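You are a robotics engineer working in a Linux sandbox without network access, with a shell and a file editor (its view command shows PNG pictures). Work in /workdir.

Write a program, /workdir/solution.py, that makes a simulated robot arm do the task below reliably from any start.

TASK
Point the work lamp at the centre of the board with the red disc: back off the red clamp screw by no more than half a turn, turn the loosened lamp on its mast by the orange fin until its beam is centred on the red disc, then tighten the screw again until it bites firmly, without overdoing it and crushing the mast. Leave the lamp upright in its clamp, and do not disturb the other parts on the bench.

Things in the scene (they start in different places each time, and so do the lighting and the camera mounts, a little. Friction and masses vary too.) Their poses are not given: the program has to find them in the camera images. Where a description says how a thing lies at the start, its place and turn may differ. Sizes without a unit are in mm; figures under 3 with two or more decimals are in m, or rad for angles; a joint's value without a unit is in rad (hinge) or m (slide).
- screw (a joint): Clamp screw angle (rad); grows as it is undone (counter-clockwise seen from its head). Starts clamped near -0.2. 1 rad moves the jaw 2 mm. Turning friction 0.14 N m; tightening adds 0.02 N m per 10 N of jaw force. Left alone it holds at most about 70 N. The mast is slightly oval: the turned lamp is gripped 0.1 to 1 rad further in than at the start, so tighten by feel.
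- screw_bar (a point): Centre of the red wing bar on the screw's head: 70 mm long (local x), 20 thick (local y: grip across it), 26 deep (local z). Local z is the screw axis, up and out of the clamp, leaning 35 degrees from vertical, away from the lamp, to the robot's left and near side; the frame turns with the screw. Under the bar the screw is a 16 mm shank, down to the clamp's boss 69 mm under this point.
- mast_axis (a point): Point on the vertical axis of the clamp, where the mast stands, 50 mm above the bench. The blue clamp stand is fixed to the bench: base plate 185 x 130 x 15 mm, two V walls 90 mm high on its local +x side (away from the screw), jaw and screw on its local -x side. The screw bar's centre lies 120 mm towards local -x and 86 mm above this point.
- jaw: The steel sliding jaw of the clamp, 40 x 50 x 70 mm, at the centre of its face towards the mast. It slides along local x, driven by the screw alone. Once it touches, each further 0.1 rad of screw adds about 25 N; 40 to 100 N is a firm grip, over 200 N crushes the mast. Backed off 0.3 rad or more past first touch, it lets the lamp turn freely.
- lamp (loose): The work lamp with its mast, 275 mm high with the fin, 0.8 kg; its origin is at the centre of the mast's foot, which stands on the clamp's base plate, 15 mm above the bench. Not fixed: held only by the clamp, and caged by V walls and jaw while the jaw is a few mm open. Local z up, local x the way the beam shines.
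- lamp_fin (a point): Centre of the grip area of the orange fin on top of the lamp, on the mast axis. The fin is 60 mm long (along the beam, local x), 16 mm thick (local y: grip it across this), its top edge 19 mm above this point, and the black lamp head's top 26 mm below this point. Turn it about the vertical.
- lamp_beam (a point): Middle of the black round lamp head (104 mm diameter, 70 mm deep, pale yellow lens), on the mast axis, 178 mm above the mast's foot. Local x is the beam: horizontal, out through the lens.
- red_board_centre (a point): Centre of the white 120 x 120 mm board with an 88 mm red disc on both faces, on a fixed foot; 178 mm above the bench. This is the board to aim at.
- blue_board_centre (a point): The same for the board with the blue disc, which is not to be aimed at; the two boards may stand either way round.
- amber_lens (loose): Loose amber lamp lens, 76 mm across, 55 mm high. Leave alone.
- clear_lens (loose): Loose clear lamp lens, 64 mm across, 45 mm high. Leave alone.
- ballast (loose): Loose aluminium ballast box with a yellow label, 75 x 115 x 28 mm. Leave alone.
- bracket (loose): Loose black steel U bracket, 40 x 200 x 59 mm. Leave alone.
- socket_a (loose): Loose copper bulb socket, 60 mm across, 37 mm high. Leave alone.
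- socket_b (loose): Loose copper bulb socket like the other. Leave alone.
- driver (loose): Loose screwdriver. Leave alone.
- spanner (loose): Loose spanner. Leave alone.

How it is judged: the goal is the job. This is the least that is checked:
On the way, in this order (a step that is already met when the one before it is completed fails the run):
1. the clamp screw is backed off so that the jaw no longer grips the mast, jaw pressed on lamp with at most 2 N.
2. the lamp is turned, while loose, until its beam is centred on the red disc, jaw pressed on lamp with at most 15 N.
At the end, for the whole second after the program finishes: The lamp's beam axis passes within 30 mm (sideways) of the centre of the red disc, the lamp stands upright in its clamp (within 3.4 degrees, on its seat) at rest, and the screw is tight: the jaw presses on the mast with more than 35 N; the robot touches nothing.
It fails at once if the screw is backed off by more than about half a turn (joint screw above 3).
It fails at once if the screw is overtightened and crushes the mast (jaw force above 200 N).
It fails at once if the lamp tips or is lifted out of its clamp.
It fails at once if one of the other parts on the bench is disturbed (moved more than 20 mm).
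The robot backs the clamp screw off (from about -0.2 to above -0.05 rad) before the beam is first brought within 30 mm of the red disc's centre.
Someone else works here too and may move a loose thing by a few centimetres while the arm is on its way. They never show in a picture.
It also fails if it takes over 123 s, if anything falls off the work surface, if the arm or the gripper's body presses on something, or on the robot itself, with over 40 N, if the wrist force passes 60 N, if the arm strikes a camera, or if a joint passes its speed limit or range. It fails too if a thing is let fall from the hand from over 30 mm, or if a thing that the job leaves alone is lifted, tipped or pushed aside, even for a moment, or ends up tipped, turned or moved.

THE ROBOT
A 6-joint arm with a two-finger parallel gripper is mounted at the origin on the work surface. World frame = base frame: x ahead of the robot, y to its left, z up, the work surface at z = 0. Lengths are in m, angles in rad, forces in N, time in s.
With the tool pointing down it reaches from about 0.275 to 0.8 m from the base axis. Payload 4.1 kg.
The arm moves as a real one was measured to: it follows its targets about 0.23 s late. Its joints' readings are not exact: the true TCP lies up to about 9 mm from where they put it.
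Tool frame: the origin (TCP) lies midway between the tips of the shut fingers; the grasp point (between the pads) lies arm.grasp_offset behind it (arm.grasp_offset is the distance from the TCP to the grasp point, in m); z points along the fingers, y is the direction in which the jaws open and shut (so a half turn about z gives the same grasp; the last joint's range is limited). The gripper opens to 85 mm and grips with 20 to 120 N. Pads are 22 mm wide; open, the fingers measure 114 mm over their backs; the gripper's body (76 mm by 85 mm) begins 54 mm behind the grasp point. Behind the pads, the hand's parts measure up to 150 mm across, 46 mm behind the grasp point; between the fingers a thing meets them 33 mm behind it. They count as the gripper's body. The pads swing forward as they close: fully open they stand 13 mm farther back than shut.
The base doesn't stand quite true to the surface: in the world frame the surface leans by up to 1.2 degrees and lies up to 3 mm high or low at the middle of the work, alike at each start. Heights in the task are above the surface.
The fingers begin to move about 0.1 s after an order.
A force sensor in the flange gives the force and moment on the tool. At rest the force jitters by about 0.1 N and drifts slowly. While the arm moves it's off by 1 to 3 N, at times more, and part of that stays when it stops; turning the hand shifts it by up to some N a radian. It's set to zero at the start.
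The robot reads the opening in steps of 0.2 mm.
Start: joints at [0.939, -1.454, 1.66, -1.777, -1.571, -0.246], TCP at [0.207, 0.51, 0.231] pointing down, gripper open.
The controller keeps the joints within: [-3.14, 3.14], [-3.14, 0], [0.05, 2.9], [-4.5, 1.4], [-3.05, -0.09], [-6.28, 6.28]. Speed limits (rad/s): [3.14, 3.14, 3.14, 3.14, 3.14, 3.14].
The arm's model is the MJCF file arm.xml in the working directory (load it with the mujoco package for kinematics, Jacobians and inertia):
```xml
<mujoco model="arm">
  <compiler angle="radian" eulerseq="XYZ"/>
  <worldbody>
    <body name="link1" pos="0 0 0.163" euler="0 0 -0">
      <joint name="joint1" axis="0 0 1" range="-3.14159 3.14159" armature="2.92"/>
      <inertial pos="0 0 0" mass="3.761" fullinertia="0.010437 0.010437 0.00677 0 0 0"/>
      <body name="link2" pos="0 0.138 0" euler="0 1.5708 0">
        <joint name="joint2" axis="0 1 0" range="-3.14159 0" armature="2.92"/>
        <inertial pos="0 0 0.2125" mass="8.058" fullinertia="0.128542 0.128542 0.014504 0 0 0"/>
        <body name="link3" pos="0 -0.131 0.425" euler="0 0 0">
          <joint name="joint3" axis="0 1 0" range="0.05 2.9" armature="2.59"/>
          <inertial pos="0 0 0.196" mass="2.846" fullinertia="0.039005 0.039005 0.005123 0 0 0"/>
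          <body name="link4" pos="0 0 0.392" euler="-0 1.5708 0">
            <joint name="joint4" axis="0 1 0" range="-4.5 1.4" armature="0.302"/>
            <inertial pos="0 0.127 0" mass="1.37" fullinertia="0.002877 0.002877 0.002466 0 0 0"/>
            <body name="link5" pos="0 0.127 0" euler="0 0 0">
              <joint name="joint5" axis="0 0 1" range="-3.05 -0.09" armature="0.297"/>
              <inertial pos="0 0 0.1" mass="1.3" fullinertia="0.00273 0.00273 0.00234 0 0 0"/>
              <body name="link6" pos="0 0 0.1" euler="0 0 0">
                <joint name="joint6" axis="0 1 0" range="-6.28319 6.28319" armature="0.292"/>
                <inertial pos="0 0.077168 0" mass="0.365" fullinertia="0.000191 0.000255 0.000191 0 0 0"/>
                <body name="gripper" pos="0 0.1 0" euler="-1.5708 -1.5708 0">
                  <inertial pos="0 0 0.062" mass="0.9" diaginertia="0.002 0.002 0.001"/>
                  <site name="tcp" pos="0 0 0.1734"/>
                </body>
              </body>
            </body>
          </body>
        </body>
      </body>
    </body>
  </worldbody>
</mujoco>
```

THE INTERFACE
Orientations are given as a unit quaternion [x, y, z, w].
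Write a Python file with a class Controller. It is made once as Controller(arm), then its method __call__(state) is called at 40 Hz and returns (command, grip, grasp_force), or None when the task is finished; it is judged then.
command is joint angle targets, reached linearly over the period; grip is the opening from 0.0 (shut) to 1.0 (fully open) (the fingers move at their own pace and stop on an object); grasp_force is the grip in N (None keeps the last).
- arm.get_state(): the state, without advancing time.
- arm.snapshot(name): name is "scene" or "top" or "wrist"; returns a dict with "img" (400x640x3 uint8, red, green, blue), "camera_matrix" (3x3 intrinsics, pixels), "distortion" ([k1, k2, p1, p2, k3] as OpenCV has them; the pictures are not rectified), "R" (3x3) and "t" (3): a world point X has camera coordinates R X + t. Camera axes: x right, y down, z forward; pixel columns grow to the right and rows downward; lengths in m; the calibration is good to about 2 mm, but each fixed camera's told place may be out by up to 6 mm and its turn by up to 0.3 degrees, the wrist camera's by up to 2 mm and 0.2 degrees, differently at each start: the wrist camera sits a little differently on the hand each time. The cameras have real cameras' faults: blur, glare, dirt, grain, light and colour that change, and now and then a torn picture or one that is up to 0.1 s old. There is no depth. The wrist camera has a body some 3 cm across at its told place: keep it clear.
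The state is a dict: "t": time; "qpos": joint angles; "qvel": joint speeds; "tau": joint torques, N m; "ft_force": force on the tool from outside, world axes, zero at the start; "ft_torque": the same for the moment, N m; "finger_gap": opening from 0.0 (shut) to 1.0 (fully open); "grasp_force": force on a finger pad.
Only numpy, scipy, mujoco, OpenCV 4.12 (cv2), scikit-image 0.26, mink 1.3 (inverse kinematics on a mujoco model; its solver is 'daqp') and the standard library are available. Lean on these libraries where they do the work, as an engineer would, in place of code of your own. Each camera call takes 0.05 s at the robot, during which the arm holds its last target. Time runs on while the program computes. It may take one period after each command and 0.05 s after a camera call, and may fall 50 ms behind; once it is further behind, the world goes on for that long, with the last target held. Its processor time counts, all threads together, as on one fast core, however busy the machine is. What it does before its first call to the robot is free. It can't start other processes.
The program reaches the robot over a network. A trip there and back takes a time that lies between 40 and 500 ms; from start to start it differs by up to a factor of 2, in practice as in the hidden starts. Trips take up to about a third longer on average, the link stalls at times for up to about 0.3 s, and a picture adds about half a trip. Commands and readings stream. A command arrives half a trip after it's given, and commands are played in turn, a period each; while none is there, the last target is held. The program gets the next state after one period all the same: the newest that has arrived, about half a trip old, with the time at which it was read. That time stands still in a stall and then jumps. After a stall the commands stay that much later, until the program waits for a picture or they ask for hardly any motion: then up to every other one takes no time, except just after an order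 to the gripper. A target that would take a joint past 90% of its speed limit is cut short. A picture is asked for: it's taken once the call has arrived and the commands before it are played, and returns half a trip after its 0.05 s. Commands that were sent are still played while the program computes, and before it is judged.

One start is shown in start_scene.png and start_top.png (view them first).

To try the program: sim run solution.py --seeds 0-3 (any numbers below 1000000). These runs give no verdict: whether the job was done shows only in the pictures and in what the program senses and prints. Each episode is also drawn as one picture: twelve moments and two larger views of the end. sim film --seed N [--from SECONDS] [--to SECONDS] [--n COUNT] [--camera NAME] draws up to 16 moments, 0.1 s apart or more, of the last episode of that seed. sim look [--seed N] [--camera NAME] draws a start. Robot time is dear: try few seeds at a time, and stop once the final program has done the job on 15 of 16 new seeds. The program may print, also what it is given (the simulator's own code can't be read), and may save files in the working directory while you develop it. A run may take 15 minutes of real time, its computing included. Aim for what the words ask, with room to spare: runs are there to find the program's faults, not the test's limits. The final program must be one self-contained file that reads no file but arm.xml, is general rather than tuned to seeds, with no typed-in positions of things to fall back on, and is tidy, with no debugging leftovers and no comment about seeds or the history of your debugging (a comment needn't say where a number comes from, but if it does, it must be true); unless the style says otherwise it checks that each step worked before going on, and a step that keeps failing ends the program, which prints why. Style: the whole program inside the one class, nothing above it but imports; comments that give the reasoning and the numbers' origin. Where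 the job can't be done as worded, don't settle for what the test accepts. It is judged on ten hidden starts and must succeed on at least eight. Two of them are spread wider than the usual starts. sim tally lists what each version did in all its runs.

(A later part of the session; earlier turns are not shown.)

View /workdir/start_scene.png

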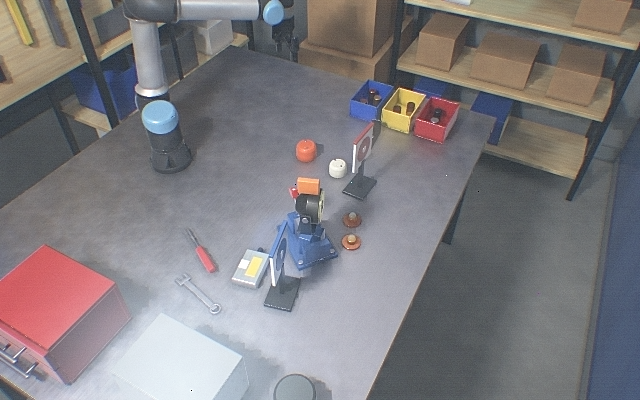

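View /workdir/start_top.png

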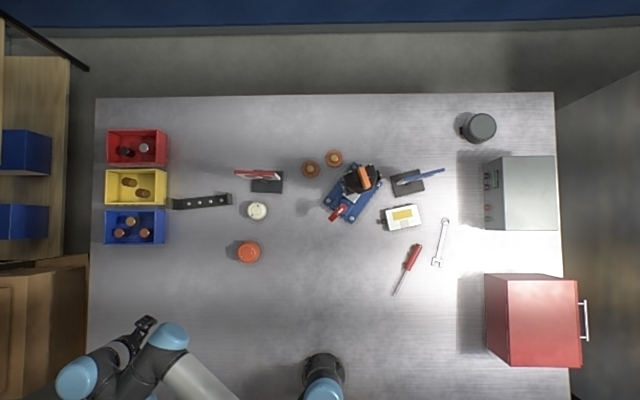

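```bash
cd /workdir; cat > solution.py <<'E'
import itertools

import cv2
import mink
import mujoco
import numpy as np
from scipy import ndimage
from scipy.optimize import least_squares
from scipy.spatial.transform import Rotation


class Controller:
    """Loosens the clamp screw, aims the lamp at the red disc and tightens again by feel.

    The top camera gives rough places. The wrist camera then fits each part's known outline from
    close by; its pose comes from the joint readings, so their error largely cancels.

    The job is a generator that yields once per control period. Poses of the hand and of parts are
    6-vectors: position, lean of the up axis (x and y of a rotation vector), turn about that axis.
    The hand's position is its grasp point, and its turn is 0 with the camera towards +x.
    Units are m, rad, N and s.
    """

    class Failure(Exception):
        """A step did not work; the message says why."""

    DT = 0.025
    UP = np.array([0.0, 0.0, 1.0])

    # From the task text.
    FIN_Z, FIN_TOP, FIN_SIZE, FOOT_Z = 0.271, 0.290, (0.060, 0.016, 0.045), 0.015
    BAR_Z, BAR_OUT, BAR_SIZE, BAR_LEAN = 0.136, 0.120, (0.070, 0.020, 0.026), np.radians(35)
    HEAD_Z, HEAD_DEPTH = 0.193, 0.070
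    DISC_Z, DISC_RADIUS, BOARD_HALF = 0.178, 0.044, 0.060
    JAW_PER_RAD, TORQUE_PER_N = 250.0, 0.002

    # Estimated from wrist pictures: the board's thickness, and the top of its coloured cap.
    BOARD_THICKNESS, BOARD_TOP = 0.008, 0.244
    # Comparison with the joint torques puts the sensor's moments about link 6's origin, this far behind the TCP.
    SENSOR_BEHIND_TCP = 0.2734

    TRAVEL_Z = 0.36   # grasp point height that keeps the finger tips 50 mm above the fin
    VIEW = 0.085      # stand-off from which all of the fin or bar is in the wrist picture
    CLEAR = 0.042     # stand-off at which the finger tips are just past the top of the fin or bar
    OPEN = 0.7        # 60 mm between the pads: 20 mm to spare on each side of the bar

    # The screw starts 0.2 past first touch and frees the lamp 0.3 beyond it. This leaves 0.3 to
    # spare, is a quarter of the half turn allowed, and gives the mast little room to wander.
    BACK_OFF = 0.8
    BITE = 0.28       # turn past first touch for 70 N: mid-way in "firm", and all the screw holds by itself

    # Plan views cover the work area in front of the robot, in cells about one top-camera pixel wide.
    CELL, PLAN_ORIGIN, PLAN_SHAPE = 0.003, np.array([0.2, -0.48]), (240, 320)

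    def __init__(self, arm):
        self.arm = arm
        cv2.setNumThreads(1)
        model = mujoco.MjModel.from_xml_path("arm.xml")
        self.config = mink.Configuration(model)
        self.reach = mink.FrameTask("tcp", "site", position_cost=1.0, orientation_cost=0.5)
        self.limits = [mink.ConfigurationLimit(model)]
        self.state, self.fresh = None, False
        self.q = self.pose = None            # the last command, as joints and as hand pose
        self.grip, self.grip_force = 1.0, 20.0
        self.unloaded = np.zeros(6)          # force and moment read just before the fingers closed
        self.mount = None                    # wrist camera: place in the tool frame, pitch
        self.camera_shift = np.zeros(3)      # fitted error of that place, in camera axes
        self.job = self.run()

    def __call__(self, state):
        self.fresh = self.state is None or state["t"] > self.state["t"]   # false while the link stalls
        self.state = state
        try:
            next(self.job)
        except StopIteration:
            return None
        return self.q.copy(), self.grip, self.grip_force

    # ---------------------------------------------------------------- the job

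    def run(self):
        try:
            yield from self.work()
        except self.Failure as failure:
            print(f"Stopped: {failure}")
            if self.grip == 0.0:
                yield from self.release()

    def work(self):
        lamps, red_boards, blue_boards = yield from self.begin()
        seat, bearing = yield from self.find_lamp(lamps)
        bar = np.r_[(seat[:3] + self.BAR_OUT * self.heading(bearing))[:2], self.BAR_Z,
                    self.lean(bearing, self.BAR_LEAN), bearing - np.pi]
        red = yield from self.find_board("red disc", red_boards, seat, bar)
        if red is None:
            raise self.Failure("the red disc was not found")
        # The blue board only matters, and is only measured, if it may be in the hand's way at the screw.
        in_the_way = [board for board in blue_boards[:2] if self.room(bar, 0.0, [board]) < 0.085]
        blue = yield from self.find_board("blue disc", in_the_way, seat, bar)
        bar = yield from self.find_bar(bar, seat)
        along = self.choose_grip(bar, [red] if blue is None else [red, blue])

        fin = seat
        aim = self.nearest(self.bearing(red - seat), seat[5])
        while True:
            bar = yield from self.loosen(bar, along)
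            fin = yield from self.turn_lamp(fin, seat, aim, self.bearing(seat - bar))
            bar, jaw_force = yield from self.tighten(bar, along)
            fin = yield from self.check_fin(fin)
            miss = abs((red - fin)[:3] @ self.heading(fin[5] + np.pi / 2))
            # Clamping can roll the mast a little. Another round takes up to 45 s of the 123 s allowed.
            if miss < 0.012 or self.state["t"] > 75:
                break
            print(f"The beam is {miss * 1000:.0f} mm off after clamping: going round again")
        # The V walls set the mast upright, so a tilted or raised lamp shows as a displaced fin.
        if np.linalg.norm((fin - seat)[:3]) > 0.008:
            raise self.Failure("the lamp is not back on its seat")
        if miss > 0.025:
            raise self.Failure(f"the beam is still {miss * 1000:.0f} mm off the disc's centre")
        print(f"Done: beam {miss * 1000:.1f} mm from the disc's centre, jaw force about {jaw_force:.0f} N")

    # ---------------------------------------------------------------- geometry

    @staticmethod
    def heading(angle):
        return np.array([np.cos(angle), np.sin(angle), 0.0])

    @staticmethod
    def bearing(vector):
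        return np.arctan2(vector[1], vector[0])

    @staticmethod
    def nearest(angle, reference, period=2 * np.pi):
        """The angle, give or take whole periods, that lies closest to the reference."""
        return angle - period * np.round((angle - reference) / period)

    @staticmethod
    def frame(pose):
        return (Rotation.from_rotvec([pose[3], pose[4], 0]) * Rotation.from_rotvec([0, 0, pose[5]])).as_matrix()

    def lean(self, towards, angle):
        return angle * self.heading(towards + np.pi / 2)[:2]

    def offset(self, pose, rise=0.0, turn=0.0, along=0.0):
        """The pose turned about its own up axis, then moved along that axis and along its x axis."""
        turned = pose + np.r_[np.zeros(5), turn]
        return turned + np.r_[self.frame(turned) @ [along, 0, rise], 0, 0, 0]

    def placed(self, points, pose):
        return points @ self.frame(pose).T + pose[:3]

    def tool_frame(self, pose):
        return self.frame(pose) @ np.diag([1.0, -1.0, -1.0])

    # ---------------------------------------------------------------- motion

    def command(self, pose):
        rotation = self.tool_frame(pose)
        tcp = pose[:3] + self.arm.grasp_offset * rotation[:, 2]
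        self.reach.set_target(mink.SE3.from_rotation_and_translation(mink.SO3.from_matrix(rotation), tcp))
        self.config.update(self.q)
        for _ in range(10):
            step = mink.solve_ik(self.config, [self.reach], 1.0, "daqp", 1e-6, limits=self.limits)
            self.config.integrate_inplace(step, 1.0)
            if np.abs(step).max() < 2e-3:
                break
        if np.abs(self.reach.compute_error(self.config)).max() > 1e-3:
            raise self.Failure(f"the hand cannot reach {pose[:3].round(3)}")
        self.q, self.pose = self.config.q.copy(), pose

    def ramp(self, seconds):
        """Minimum-jerk steps from 0 to 1, one per period."""
        u = np.linspace(0, 1, int(seconds / self.DT) + 2)[1:]
        return u ** 3 * (10 - 15 * u + 6 * u * u)

    def move(self, goal, speed=0.3):
        """Straight move. A mean turn of 1.1 rad/s peaks at two thirds of the joints' speed limit."""
        start, change = self.pose, goal - self.pose
        seconds = max(np.linalg.norm(change[:3]) / speed, np.linalg.norm(change[3:]) / 1.1)
        for share in self.ramp(np.hypot(seconds, min(0.4, 5 * seconds))):
            self.command(start + change * share)
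            yield

    def travel(self, goal):
        """Go to a pose by way of the free space above the lamp and the boards."""
        if self.pose[2] < self.TRAVEL_Z - 0.03:
            yield from self.move(np.r_[self.pose[:2], self.TRAVEL_Z, self.pose[3:]])
        if goal[2] < self.TRAVEL_Z - 0.03:
            yield from self.move(np.r_[goal[:2], self.TRAVEL_Z, goal[3:]])
        yield from self.move(goal)

    def wait(self, seconds, done=lambda: False):
        until = self.state["t"] + seconds
        while self.state["t"] < until and not done():
            yield

    def settle(self):
        """Wait until the readings show the arm at rest on its target."""
        yield from self.wait(2.0, lambda: np.abs(self.state["qpos"] - self.q).max() < 0.003
                             and np.abs(self.state["qvel"]).max() < 0.01)

    # ---------------------------------------------------------------- top camera

    def plan_view(self, camera, image, height):
        """The picture resampled onto the horizontal plane at this height (rows x, columns y)."""
        to_camera = camera["R"] @ np.array([[0, self.CELL, self.PLAN_ORIGIN[0]],
                                            [self.CELL, 0, self.PLAN_ORIGIN[1]], [0, 0, height]])
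        to_camera[:, 2] += camera["t"]
        maps = cv2.initUndistortRectifyMap(camera["camera_matrix"], camera["distortion"], np.linalg.inv(to_camera),
                                           np.eye(3), self.PLAN_SHAPE[::-1], cv2.CV_32FC1)
        return cv2.remap(image, *maps, cv2.INTER_LINEAR, borderMode=cv2.BORDER_REPLICATE)

    def beside(self, plan, step):
        """For each cell, the plan's value one step (m) away."""
        shift = np.float32([[1, 0, -step[1] / self.CELL], [0, 1, -step[0] / self.CELL]])
        return cv2.warpAffine(plan, shift, plan.shape[::-1], borderMode=cv2.BORDER_REPLICATE)

    def stripes(self, plan, length, flank):
        """How well each cell is the middle of a stripe that beats both its flanks all along, and its angle."""
        plan = cv2.GaussianBlur(plan, (0, 0), 1.0)
        angles = np.arange(24) * np.pi / 24
        scores = []
        for angle in angles:
            along, across = self.heading(angle) * length, self.heading(angle + np.pi / 2) * flank
            mean = sum(self.beside(plan, along * k / 9) for k in (-1, 0, 1)) / 3
            ridge = mean - np.maximum(self.beside(mean, across), self.beside(mean, -across))
            thirds = np.array([self.beside(ridge, along / 3), ridge, self.beside(ridge, -along / 3)])
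            scores.append(thirds.min(0) + thirds.mean(0) / 2)
        return np.maximum(np.max(scores, axis=0), 0), angles[np.argmax(scores, axis=0)]

    def peaks(self, score):
        """The three best local maxima, the best first."""
        tops = np.argwhere((score == ndimage.maximum_filter(score, int(0.16 / self.CELL))) & (score > 0))
        return sorted(map(tuple, tops), key=lambda cell: -score[cell])[:3]

    def survey(self, camera):
        """Rough (fin pose, bearing of the screw) pairs, red and blue board poses; the likeliest first."""
        def plan(image, height):
            return self.plan_view(camera, image, height)

        image = camera["img"].astype(np.float32)
        image /= np.median(plan(image, 0.0).reshape(-1, 3), axis=0)   # the bench is grey
        r, g, b = cv2.split(image)
        light = cv2.GaussianBlur(image.mean(2), (0, 0), 6) + 0.3
        value = (image.max(2) * 100).clip(0, 255).astype(np.uint8)    # the bench is about 100
        place = self.PLAN_ORIGIN + self.CELL * np.dstack(np.indices(self.PLAN_SHAPE))

        # The lamp: an orange stripe on a dark head, and a red bar at the far end of a blue plate.
        fin, fin_angle = self.stripes(plan((r - g) / light, self.FIN_TOP), 0.06, 0.018)
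        fin = np.sqrt(fin * self.stripes(plan((g - b / 2) / light, self.FIN_TOP), 0.06, 0.018)[0])
        head = np.maximum(1 - cv2.medianBlur(plan(value, 0.23), 25) / 100, 0.05)
        plate = cv2.blur(plan(((b - r) / light).clip(0, 0.2), self.FOOT_Z), (35, 35))
        bar = self.stripes(plan((r - g - np.maximum(g - b, 0)) / light, self.BAR_Z + 0.01), 0.055, 0.022)[0]
        bearings = np.radians(np.arange(50, 225, 4))   # "left and near side", with a wide margin
        clamp = np.array([np.sqrt(self.beside(bar, (self.BAR_OUT + 0.005) * self.heading(a)))
                          * self.beside(plate, 0.085 * self.heading(a)) for a in bearings])
        lamps = [(np.r_[place[cell], self.FIN_Z, 0, 0, fin_angle[cell]], bearings[clamp.argmax(0)[cell]])
                 for cell in self.peaks(fin * head * clamp.max(0))]

        # A board: its cap is a long thin stripe in the disc's colour, above a dark foot.
        floor = plan(value, 0.01)
        foot = (1 - cv2.blur(floor, (20, 20)) / (cv2.medianBlur(floor, 61) + 1.0)).clip(0, 0.2) + 0.01
        boards = []
        for colour in (r - g, b - r):
            cap, angle = self.stripes(plan(colour / light, self.BOARD_TOP), 0.14, 0.012)
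            boards.append([np.r_[place[cell], self.DISC_Z, 0, 0, angle[cell] + np.pi / 2]
                           for cell in self.peaks(cap * foot)])
        return lamps, *boards

    # ---------------------------------------------------------------- wrist camera

    def look(self):
        yield from self.settle()
        yield from self.wait(0.1)   # a picture may be this old
        view = self.arm.snapshot("wrist")
        yield
        r, g, b = cv2.split(cv2.GaussianBlur(view["img"].astype(np.float32), (0, 0), 1.0))
        # Colour ratios ignore shading. Taking off the yellowness tells red from amber and copper.
        return dict(view, orange=(r - g) / (r + g + 60), red=(r - g - np.maximum(g - b, 0)) / (r + g + 60),
                    blue=(b - r) / (b + r + 60), yellow=(g - b) / (g + b + 20))

    def project(self, view, points, shift):
        return cv2.projectPoints(points @ view["R"].T + view["t"] + shift, np.zeros(3), np.zeros(3),
                                 view["camera_matrix"], view["distortion"])[0][:, 0]

    def circle(self, x, radius):
        a = np.arange(48) * np.pi / 24
        return np.c_[np.full(48, x), radius * np.cos(a), radius * np.sin(a)]

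    def shape(self, part):
        """The corners of a part in its own frame, and its colour."""
        cube = np.array(list(itertools.product((-0.5, 0.5), repeat=3)))
        if part == "bar":
            return cube * self.BAR_SIZE, "red"
        if part == "fin":
            return cube * self.FIN_SIZE + self.UP * (self.FIN_TOP - self.FIN_Z - self.FIN_SIZE[2] / 2), "orange"
        return self.circle(self.BOARD_THICKNESS / 2, self.DISC_RADIUS), part.removesuffix(" disc")

    def match(self, part, view, pose, turns):
        """Slide the part's silhouette over the picture, at each turn, for a first fix."""
        corners, colour = self.shape(part)
        scale, margin = 4, 30   # work at quarter size, within 120 pixels of the guess
        image = cv2.resize(view[colour].clip(0, 0.2), None, fx=1 / scale, fy=1 / scale, interpolation=cv2.INTER_AREA)
        metres = scale * (view["R"] @ pose[:3] + view["t"])[2] / view["camera_matrix"][0, 0]
        fixes = []
        for turn in turns:
            trial = self.offset(pose, turn=turn)
            pixels = (self.project(view, self.placed(corners, trial), self.camera_shift) + 0.5) / scale - 0.5
            inside = np.zeros(image.shape, np.uint8)
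            cv2.fillConvexPoly(inside, cv2.convexHull(pixels.round().astype(np.int32)), 1)
            if not inside.any():
                raise self.Failure(f"the {part} is outside the wrist picture")
            around = cv2.dilate(inside, np.ones((7, 7), np.uint8)) - inside
            x, y, w, h = cv2.boundingRect(around)
            template = (inside / inside.sum() - around / around.sum())[y:y + h, x:x + w]
            window = np.pad(image, margin)[y:y + h + 2 * margin, x:x + w + 2 * margin]
            _, score, _, spot = cv2.minMaxLoc(cv2.matchTemplate(window, template.astype(np.float32), cv2.TM_CCORR))
            fixes.append((score, trial + np.r_[(np.array(spot) - margin) * metres @ view["R"][:2], 0, 0, 0]))
        return max(fixes, key=lambda fix: fix[0])[1]

    def edges(self, part, view, pose, shift, reach):
        """Points on the part's outline, their image normals, the colour edges found there, and which are real."""
        corners, colour = self.shape(part)
        pixels = self.project(view, self.placed(corners, pose), shift)
        hull = cv2.convexHull(pixels.astype(np.float32), returnPoints=False)[:, 0]
        points, normals = [], []
        for i, j in zip(hull, np.roll(hull, -1)):
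            side = pixels[j] - pixels[i]
            count = max(1, int(np.linalg.norm(side) / 6))
            points += [corners[i] + (corners[j] - corners[i]) * (k + 0.5) / count for k in range(count)]
            normals += [np.array([side[1], -side[0]]) / np.linalg.norm(side)] * count
        points, normals = np.array(points), np.array(normals)
        start = self.project(view, self.placed(points, pose), shift)
        rays = start[:, None] + normals[:, None] * np.arange(-reach, reach + 0.1, 0.25)[:, None]

        def colour_at(distance):
            spots = rays + distance * normals[:, None]
            return ndimage.map_coordinates(view[colour], [spots[..., 1], spots[..., 0]], order=1, cval=np.nan)

        # Sheen washes out the faces seen at a slant. Capping the colour keeps the edge between two
        # faces from beating the true outline.
        inner = colour_at(-1.5)
        cap = 0.6 * np.median(np.nan_to_num(inner).max(1))
        drop = np.nan_to_num(np.minimum(inner, cap) - np.minimum(colour_at(1.5), cap))
        real = drop.max(1) > max(0.015, 0.3 * np.median(drop.max(1)))
        return points, normals, rays[np.arange(len(rays)), drop.argmax(1)], real

    def fit(self, part, views, pose, spread, calibrate=False):
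        """Fit a part's pose to its outline. Returns pose, camera shift and the share of outline confirmed.

        `spread` is how far place, height, lean and turn may be from the guess. With `calibrate` the
        camera's place on the hand is fitted too: views at several turns of the hand tell the two apart.
        """
        guess = np.r_[pose, self.camera_shift]
        spread = np.repeat([*spread, 0.0012 if calibrate else 1e-7], [2, 1, 2, 1, 3])

        def misses(values, found):
            return [((self.project(view, self.placed(points, values[:6]), values[6:]) - pixels) * normals).sum(1)
                    for view, (points, normals, pixels, _) in zip(views, found)]

        def residuals(x, found):
            # Errors along an outline go together, so each view weighs as 16 points good to a pixel;
            # arcsinh takes the weight off stray edges.
            errors = [miss[real] for miss, (*_, real) in zip(misses(guess + x * spread, found), found)]
            return np.concatenate([np.arcsinh(e) * 4 / np.sqrt(len(e) + 1) for e in errors] + [x])

        x, values = np.zeros(9), guess
        for reach in (16, 8, 4):
            found = [self.edges(part, view, values[:6], values[6:], reach) for view in views]
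            x = least_squares(residuals, x, args=(found,), max_nfev=10, ftol=1e-3).x
            values = guess + x * spread
        shares = [np.mean((np.abs(miss) < 2) & real) for miss, (*_, real) in zip(misses(values, found), found)]
        return values[:6], values[6:], np.mean(shares)

    def locate(self, part, pose, spread, turns=(0.0,)):
        """Find the part from where the hand is. A poor fit gets a new picture from a little to one side."""
        for _ in range(3):
            view = yield from self.look()
            found, _, share = self.fit(part, [view], self.match(part, view, pose, turns), spread)
            if share > 0.6:
                return found, view
            yield from self.move(self.offset(self.pose, rise=0.01, turn=0.15))   # moves glare and dirt off it
        raise self.Failure(f"the {part}'s outline was not found in the wrist picture")

    def refine(self, part, views, pose, spread, calibrate=False):
        pose, self.camera_shift, share = self.fit(part, views, pose, spread, calibrate)
        if share < 0.5:
            raise self.Failure(f"the views of the {part} disagree")
        return pose

    def viewpoint(self, target, side, distance, slant):
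        """Hand pose from which the camera sees the target from one side, `slant` off the vertical."""
        camera, pitch = self.mount
        pose = np.r_[0, 0, 0, self.lean(side, slant - pitch), side]
        eye = target[:3] + distance * (np.sin(slant) * self.heading(side) + np.cos(slant) * self.UP)
        pose[:3] = eye - self.tool_frame(pose) @ camera
        return pose

    def over_fin(self, fin, turn=0.0):
        """Viewing pose above the fin; near the end of its reach the hand leans back to spare the elbow."""
        lean = self.lean(self.bearing(fin), min(0.0, 0.74 - np.linalg.norm(fin[:2])) / 0.35)
        return self.offset(np.r_[fin[:3], lean, fin[5]], self.VIEW, turn)

    def over_bar(self, bar, turn):
        """Viewing pose above the bar, more upright than the screw so that the hand stays over the boards."""
        return self.offset(np.r_[bar[:3], 0.45 * bar[3:5], turn], self.VIEW + 0.005)

    # ---------------------------------------------------------------- finding the parts

    def begin(self):
        """Take up the arm's start pose (pointing down), read the camera's mount and survey the bench."""
        self.q = np.array(self.state["qpos"])
        self.config.update(self.q)
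        tool = self.config.get_transform_frame_to_world("tcp", "site")
        rotation = tool.rotation().as_matrix()
        self.pose = np.r_[tool.translation() + self.arm.grasp_offset * self.UP, 0, 0, self.bearing(rotation[:, 0])]
        wrist = self.arm.snapshot("wrist")
        self.mount = (rotation.T @ (-wrist["R"].T @ wrist["t"] - self.pose[:3]),
                      np.arccos(wrist["R"][2] @ rotation[:, 2]))
        pictures = [self.arm.snapshot("top") for _ in range(3)]   # the median drops grain and a torn picture
        yield from self.move(np.r_[self.pose[:2], self.TRAVEL_Z, self.pose[3:]])
        return self.survey(dict(pictures[0], img=np.median([p["img"] for p in pictures], axis=0)))

    def find_lamp(self, candidates):
        """The clamped fin's pose, turned the way the beam shines, and the rough bearing of the screw."""
        spread = (0.02, 0.006, 0.012, 0.3)
        for fin, bearing in candidates:
            fin[5] = self.nearest(fin[5], self.bearing(fin), np.pi)
            try:
                yield from self.travel(self.over_fin(fin))
                fin, view = yield from self.locate("fin", fin, spread, np.linspace(-0.4, 0.4, 7))
                break
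            except self.Failure as failure:
                print(f"No lamp at {fin[:2].round(2)}: {failure}")
        else:
            raise self.Failure("the lamp was not found")
        views = [view]
        for pose in (self.over_fin(fin, np.pi / 2), self.over_fin(fin, np.pi),
                     self.viewpoint(fin, fin[5] + np.pi, 0.28, 0.7)):
            yield from self.move(pose)
            views.append((yield from self.locate("fin", fin, spread))[1])
        fin = self.refine("fin", views, fin * [1, 1, 1, 0, 0, 1], spread, calibrate=True)

        # The fin is the same at both ends. The last view faces the head's near end: lens or black back?
        # Against the rest of the picture the lens measures about 0.2 yellower, the back about 0.
        face = self.circle(-self.HEAD_DEPTH / 2, 0.03) + self.UP * (self.HEAD_Z - self.FIN_Z)
        pixels = self.project(views[-1], self.placed(face, fin), self.camera_shift)
        yellow = views[-1]["yellow"]
        print("DBG yellow", np.median(ndimage.map_coordinates(yellow, pixels.T[::-1], order=1)) - np.median(yellow), fin.round(4), self.camera_shift.round(4))
        if np.median(ndimage.map_coordinates(yellow, pixels.T[::-1], order=1)) - np.median(yellow) > 0.1:
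            fin[5] = self.nearest(fin[5] + np.pi, 0.0)
        return fin, bearing

    def find_board(self, part, candidates, fin, bar):
        """Pose of the first candidate that shows the disc on its face towards the robot, or None."""
        spread = (0.03, 0.006, 0.012, 0.3)
        for disc in candidates:
            if np.linalg.norm((disc - fin)[:2]) < 0.11 or np.linalg.norm((disc - bar)[:2]) < 0.06:
                continue   # part of the lamp or its clamp
            disc[5] = self.nearest(disc[5], self.bearing(disc) + np.pi, np.pi)
            views = []
            try:
                for swing in (0.3, -0.3):
                    yield from self.travel(self.viewpoint(disc, disc[5] + swing, 0.38, 0.7))
                    disc, view = yield from self.locate(part, disc, spread, (-0.15, 0.0, 0.15))
                    views.append(view)
                return self.refine(part, views, disc, spread)
            except self.Failure as failure:
                print(f"No {part} at {disc[:2].round(2)}: {failure}")
        return None

    def find_bar(self, bar, fin):
        """The screw bar's pose, turned so that the camera is on the lamp's side, high above the clutter."""
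        spread = (0.02, 0.008, 0.012, 0.3)
        inwards, views = bar[5], []
        yield from self.travel(self.over_bar(bar, inwards))
        for turn in (0.0, 0.7, -0.7):
            yield from self.move(self.over_bar(bar, inwards + turn))
            bar, view = yield from self.locate("bar", bar, spread, (0.0,) if views else np.linspace(-1.5, 1.5, 21))
            views.append(view)
            bar[3:5] = self.lean(self.bearing(bar - fin), self.BAR_LEAN) + fin[3:5]   # the bench leans too
        bar = self.refine("bar", views, bar, spread)
        if abs(np.linalg.norm((bar - fin)[:2]) - self.BAR_OUT) > 0.015:
            raise self.Failure("the red bar is not where the clamp's screw should be")
        return bar

    def check_fin(self, fin):
        yield from self.travel(self.over_fin(fin))
        return (yield from self.locate("fin", fin, (0.005, 0.003, 0.005, 0.3), np.linspace(-0.2, 0.2, 5)))[0]

    def check_bar(self, bar):
        """The bar's pose with its turn measured anew; nothing else about it can change."""
        yield from self.move(self.over_bar(bar, bar[5]))
        found, _ = yield from self.locate("bar", bar, (0.005, 0.003, 0.002, 0.3), np.linspace(-0.9, 0.9, 13))
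        return np.r_[bar[:5], found[5]]

    def room(self, bar, along, boards):
        """Least distance from the hand's axis to a board, over the turns the screw may need."""
        face = np.array([(0.0, y, z) for y in np.linspace(-self.BOARD_HALF, self.BOARD_HALF, 13)
                         for z in (0.0, 0.03, self.BOARD_TOP - self.DISC_Z)])
        points = np.vstack([self.placed(face, board) for board in boards])
        hands = [self.offset(bar, turn=turn, along=along) for turn in np.linspace(-1.1, self.BACK_OFF, 8)]
        return min(np.linalg.norm((points - hand[:3]) @ self.frame(hand)[:, :2], axis=1).min() for hand in hands)

    def choose_grip(self, bar, boards):
        """How far along the bar to grip: in the middle, unless a board is in the way of the gripper's body."""
        options = (0.0, 0.014, 0.027, -0.014, -0.027)   # at 27 mm most of a pad is still on the bar
        rooms = [self.room(bar, along, boards) for along in options]
        best = int(np.argmax(np.minimum(rooms, 0.065)))
        print("DBG rooms", np.round(rooms, 3), bar.round(4))
        if rooms[best] < 0.038:   # half the body's width
            raise self.Failure("a board stands too close to the screw for the gripper to fit")
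        return options[best]

    # ---------------------------------------------------------------- handling

    def wrench(self):
        return np.r_[self.state["ft_force"], self.state["ft_torque"]]

    def average(self, read, seconds=0.25):
        readings = []
        for _ in self.wait(seconds):
            readings.append(read())
            yield
        return np.mean(readings, axis=0)

    def push_on_hand(self, depth):
        """The force on the held part, taken to act `depth` beyond the grasp point.

        Across the hand it is worked out from the moment, which drifts far less than the force as the
        hand turns. Along the hand the force reading is used, less the 3 N it may be off by.
        """
        load, up = self.wrench() - self.unloaded, self.frame(self.pose)[:, 2]
        lever = self.SENSOR_BEHIND_TCP - self.arm.grasp_offset + depth
        axial = load[:3] @ up
        force = np.cross(up, load[3:]) / lever + (axial - np.clip(axial, -3, 3)) * up
        if np.linalg.norm(force) > 35:
            raise self.Failure("the hand is being pushed too hard")
        return force

    def take(self, pose, width, force):
        """From the viewing pose, close on a part of this width."""
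        self.grip = self.OPEN
        yield from self.move(self.offset(pose, self.CLEAR), speed=0.15)
        yield from self.move(pose, speed=0.08)
        yield from self.settle()
        self.unloaded = yield from self.average(self.wrench)
        self.grip, self.grip_force = 0.0, force
        yield from self.wait(3.0, lambda: self.state["grasp_force"] > 0.7 * force)
        yield from self.wait(0.15)
        gap = self.state["finger_gap"] * 0.085
        if abs(gap - width) > 0.003:
            raise self.Failure(f"the fingers closed to {gap * 1000:.0f} mm on a part {width * 1000:.0f} mm thick")

    def release(self):
        self.grip = self.OPEN
        yield from self.wait(3.0, lambda: self.state["finger_gap"] > self.OPEN - 0.1)
        yield from self.move(self.offset(self.pose, self.CLEAR), speed=0.12)

    def turn_screw(self, step, along):
        """One period of turning the held bar by `step`, giving way so that no side load builds up.

        The arm measures about 10 N/mm and the loop is some 0.5 s late, so 0.09 mm/s per N is stable.
        """
        centre = self.offset(self.pose, along=-along)
        centre[:3] += 0.09e-3 * self.push_on_hand(0.0) * self.DT * self.fresh
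        self.command(self.offset(centre, turn=step, along=along))
        yield

    def loosen(self, bar, along):
        """Back the screw off, and see that it turned. Returns the bar's new pose."""
        goal = bar[5] + self.BACK_OFF
        if self.pose[2] > self.TRAVEL_Z - 0.03:
            yield from self.travel(self.over_bar(bar, bar[5]))
        for _ in range(2):
            yield from self.take(self.offset(bar, along=along), self.BAR_SIZE[1], 50.0)
            for step in np.diff(self.ramp(2.2), prepend=0.0) * (goal - bar[5]):
                yield from self.turn_screw(step, along)
            yield from self.settle()
            yield from self.release()
            bar = yield from self.check_bar(np.r_[bar[:5], goal])
            if bar[5] > goal - 0.15:
                return bar
        raise self.Failure("the screw did not back off")

    def turn_lamp(self, fin, seat, aim, into_v):
        """Turn the loose lamp to the bearing `aim`, and see that it got there. Returns the fin's new pose.

        A mast left off centre would roll along one V wall as the jaw pushes it home, and lose its aim.
        So the hand holds the fin where it was when clamped, and leans to keep the foot in the V with 5 N.
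        """
        depth = self.FIN_Z - self.FOOT_Z
        fin = yield from self.check_fin(fin)
        for _ in range(2):
            # 4 mm high keeps the finger tips 11 mm off the lamp's head.
            yield from self.take(self.offset(np.r_[seat[:5], fin[5]], 0.004), self.FIN_SIZE[1], 40.0)
            turn = aim - fin[5]
            steps = np.diff(self.ramp(1.5 + 1.5 * abs(turn)), prepend=0.0) * turn
            for step in np.r_[steps, np.zeros(40)]:   # one more second for the foot to come to rest
                force = self.push_on_hand(depth)
                # At the foot the arm is about a quarter as stiff as at the hand, so it can give way faster.
                slide = 0.4e-3 * (force + 5.0 * self.heading(into_v)) * self.DT * self.fresh
                lean = self.pose[3:5] - np.cross(self.UP, slide)[:2] / depth
                lean = seat[3:5] + np.clip(lean - seat[3:5], -0.04, 0.04)   # in case the pads slip
                rise = 0.05e-3 * force[2] * self.DT * self.fresh
                self.command(np.r_[self.pose[:3] + rise * self.UP, lean, self.pose[5] + step])
                yield
            yield from self.settle()
            print("DBG lean", (self.pose - seat).round(4), force.round(1))
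            yield from self.release()
            fin = yield from self.check_fin(np.r_[fin[:5], aim])
            print("DBG turned", (fin - seat).round(4), fin[5] - aim)
            if abs(fin[5] - aim) < 0.03:
                return fin
        raise self.Failure("the lamp did not turn to the red disc")

    def screw_reading(self, along):
        """The turn the hand has really reached, and the torque with which the screw resists tightening."""
        axes = self.frame(self.pose)
        moment = (self.wrench() - self.unloaded)[3:] @ axes[:, 2]
        return np.array([self.pose[5] + self.q[5] - self.state["qpos"][5],
                         moment + along * self.push_on_hand(0.0) @ axes[:, 1]])

    def first_touch(self, readings):
        """Fit a level stretch and then a ramp to the last 0.6 rad of torque: the knee's turn and the rise since."""
        turn, torque = readings[readings[:, 0] < readings[-1, 0] + 0.6].T
        fits = []
        for knee in turn[-1] + np.arange(0.05, 0.45, 0.005):
            basis = np.c_[np.ones_like(turn), np.maximum(knee - turn, 0)]
            weights = np.linalg.lstsq(basis, torque)[0]
            fits.append((np.linalg.norm(basis @ weights - torque), knee, weights[1] * (knee - turn[-1])))
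        return min(fits)[1:]

    def tighten(self, bar, along):
        """Turn the screw in until the jaw bites. Returns the bar's new pose and the jaw force it implies.

        Friction and the sensor's offset vary, so the bite is found as a knee in the torque, not as a level.
        """
        yield from self.travel(self.over_bar(bar, bar[5]))
        yield from self.take(self.offset(bar, along=along), self.BAR_SIZE[1], 50.0)
        # First touch comes at most 0.8 past the start, which was BACK_OFF from here.
        limit = bar[5] - self.BACK_OFF - 0.8 - self.BITE - 0.15
        readings, goal, touch = np.empty((0, 2)), limit, None
        deadline = self.state["t"] + 25.0
        while True:
            turn, torque = self.screw_reading(along)
            if self.fresh and turn < bar[5] - 0.08:   # by now the grip's play is taken up
                readings = np.vstack([readings, [turn, torque]])
                before = readings[(readings[:, 0] > turn + 0.15) & (readings[:, 0] < turn + 0.35), 1]
                if touch is None and len(before) > 5 and np.median(readings[-5:, 1]) - np.median(before) > 0.06:
                    touch = self.first_touch(readings)[0]
                    goal = max(touch - self.BITE, limit)
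            if turn < goal + 0.005:
                touch, rise = self.first_touch(readings)
                print("DBG touch", touch - bar[5], touch - turn, rise, np.median(before))
                if rise > 50 * self.TORQUE_PER_N:
                    break
                if goal <= limit:
                    raise self.Failure("the screw went all the way in without biting")
                goal, touch = max(goal - 0.08, limit), turn   # too soft to be a firm bite yet: a little further
            if self.state["t"] > deadline:
                raise self.Failure("the screw would not turn in")
            # The command leads the readings by 0.15 rad at most, so a stalled link cannot cause a crush.
            target = max(self.pose[5] - 0.25 * self.DT, turn - 0.15, goal)
            yield from self.turn_screw(min(target - self.pose[5], 0.0), along)
        yield from self.settle()
        held = self.pose[5]
        yield from self.release()
        bar = yield from self.check_bar(np.r_[bar[:5], held])
        jaw_force = (touch - bar[5]) * self.JAW_PER_RAD
        print("DBG bar", bar[5] - held)
        if jaw_force < 40:
            raise self.Failure(f"the screw slipped back to a jaw force of about {jaw_force:.0f} N")
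        return bar, jaw_force
E
cat solution.py wrap.txt > dev.py; sim run dev.py --seeds 4; f=$(ls -t d/r_*|head -1); python show.py $f; python plot.py $f 25 90
```

View /workdir/m.png

View /workdir/p.png

```text
seed 4: ran (72.83 s, 0.47 s of it while the program computed)
  peaks (forces smoothed over 0.04 s; joint_speed as a share of its limit): {'wrist_N': 24.37, 'joint_speed': 0.68}
  printed:
    DBG yellow 0.02182702 [ 0.709  -0.0184  0.2779  0.0079 -0.0184 -0.2104] [-0.001  -0.0007  0.0013]
    DBG rooms [0.077 0.078 0.082 0.063 0.05 ] [ 0.6522  0.0881  0.1409 -0.559  -0.2924 -1.1924]
    DBG lean [-1.0000e-04 -0.0000e+00  4.0000e-03 -2.6300e-02 -1.1700e-02  2.0236e+00] [-0.6  2.1 -0.1]
    DBG turned [ 1.0000e-04  2.0000e-04 -2.0000e-04  2.8000e-03 -1.2000e-03  2.0302e+00] 0.0066363442893293545
    DBG touch -1.3299811566196835 0.26 0.20860402837255454 0.1435784402029105
    DBG bar 0.08146492680467987
    Done: beam 0.4 mm from the disc's centre, jaw force about 46 N
    saved d/r_2227601.pkl
seed 4 drawn, picture: /workdir/pics/film_4_4.png
1 run
fin 1 [ 0.7095 -0.0176  0.2759  0.0032 -0.0019 -0.207 ] 0.91 5.9417 0.02
fin 1 [ 0.7077 -0.0184  0.2751  0.015  -0.0063 -0.2285] 0.79 8.7333 0.02
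fin 1 [ 0.7085 -0.0195  0.2763  0.0047 -0.0074 -0.204 ] 0.91 11.4833 0.02
fin 1 [ 0.7082 -0.0191  0.2799  0.0049 -0.0012 -0.2119] 0.92 13.35 0.01
fin 4 [ 0.709  -0.0184  0.2779  0.0079 -0.0184 -0.2104] 0.85 13.35 0.05
red disc 1 [ 6.2810e-01  3.0270e-01  1.9140e-01  1.1000e-03 -8.8000e-03  3.2671e+00] 1.0 15.575 0.02
red disc 1 [ 6.2750e-01  3.0420e-01  1.9210e-01  1.3000e-03 -1.0300e-02  3.2593e+00] 1.0 17.65 0.02
red disc 2 [ 6.2940e-01  3.0360e-01  1.8980e-01  6.0000e-04 -4.9000e-03  3.2634e+00] 1.0 17.65 0.02
bar 1 [ 0.6513  0.0882  0.1349 -0.5404 -0.2753 -1.1913] 0.69 23.2667 0.02
bar 1 [ 0.6501  0.0857  0.1329 -0.5285 -0.2976 -1.196 ] 0.94 25.3333 0.02
bar 1 [ 0.6544  0.089   0.1353 -0.5208 -0.323  -1.1905] 0.92 27.9333 0.02
bar 3 [ 0.6522  0.0881  0.1409 -0.559  -0.2924 -1.1924] 0.57 27.9333 0.04
bar 1 [ 0.6507  0.0863  0.1353 -0.5584 -0.2926 -0.3947] 0.83 36.6583 0.02
fin 1 [ 0.7087 -0.0182  0.2774  0.0111 -0.0192 -0.2094] 0.89 39.2333 0.01
fin 1 [ 0.7092 -0.0181  0.2778  0.0107 -0.0196  1.8198] 0.91 50.6 0.01
bar 1 [ 0.6543  0.0886  0.1383 -0.5588 -0.2921 -1.9075] 0.96 66.1667 0.02
fin 1 [ 0.7093 -0.0182  0.278   0.0102 -0.02    1.8153] 0.91 71.2667 0.01
```

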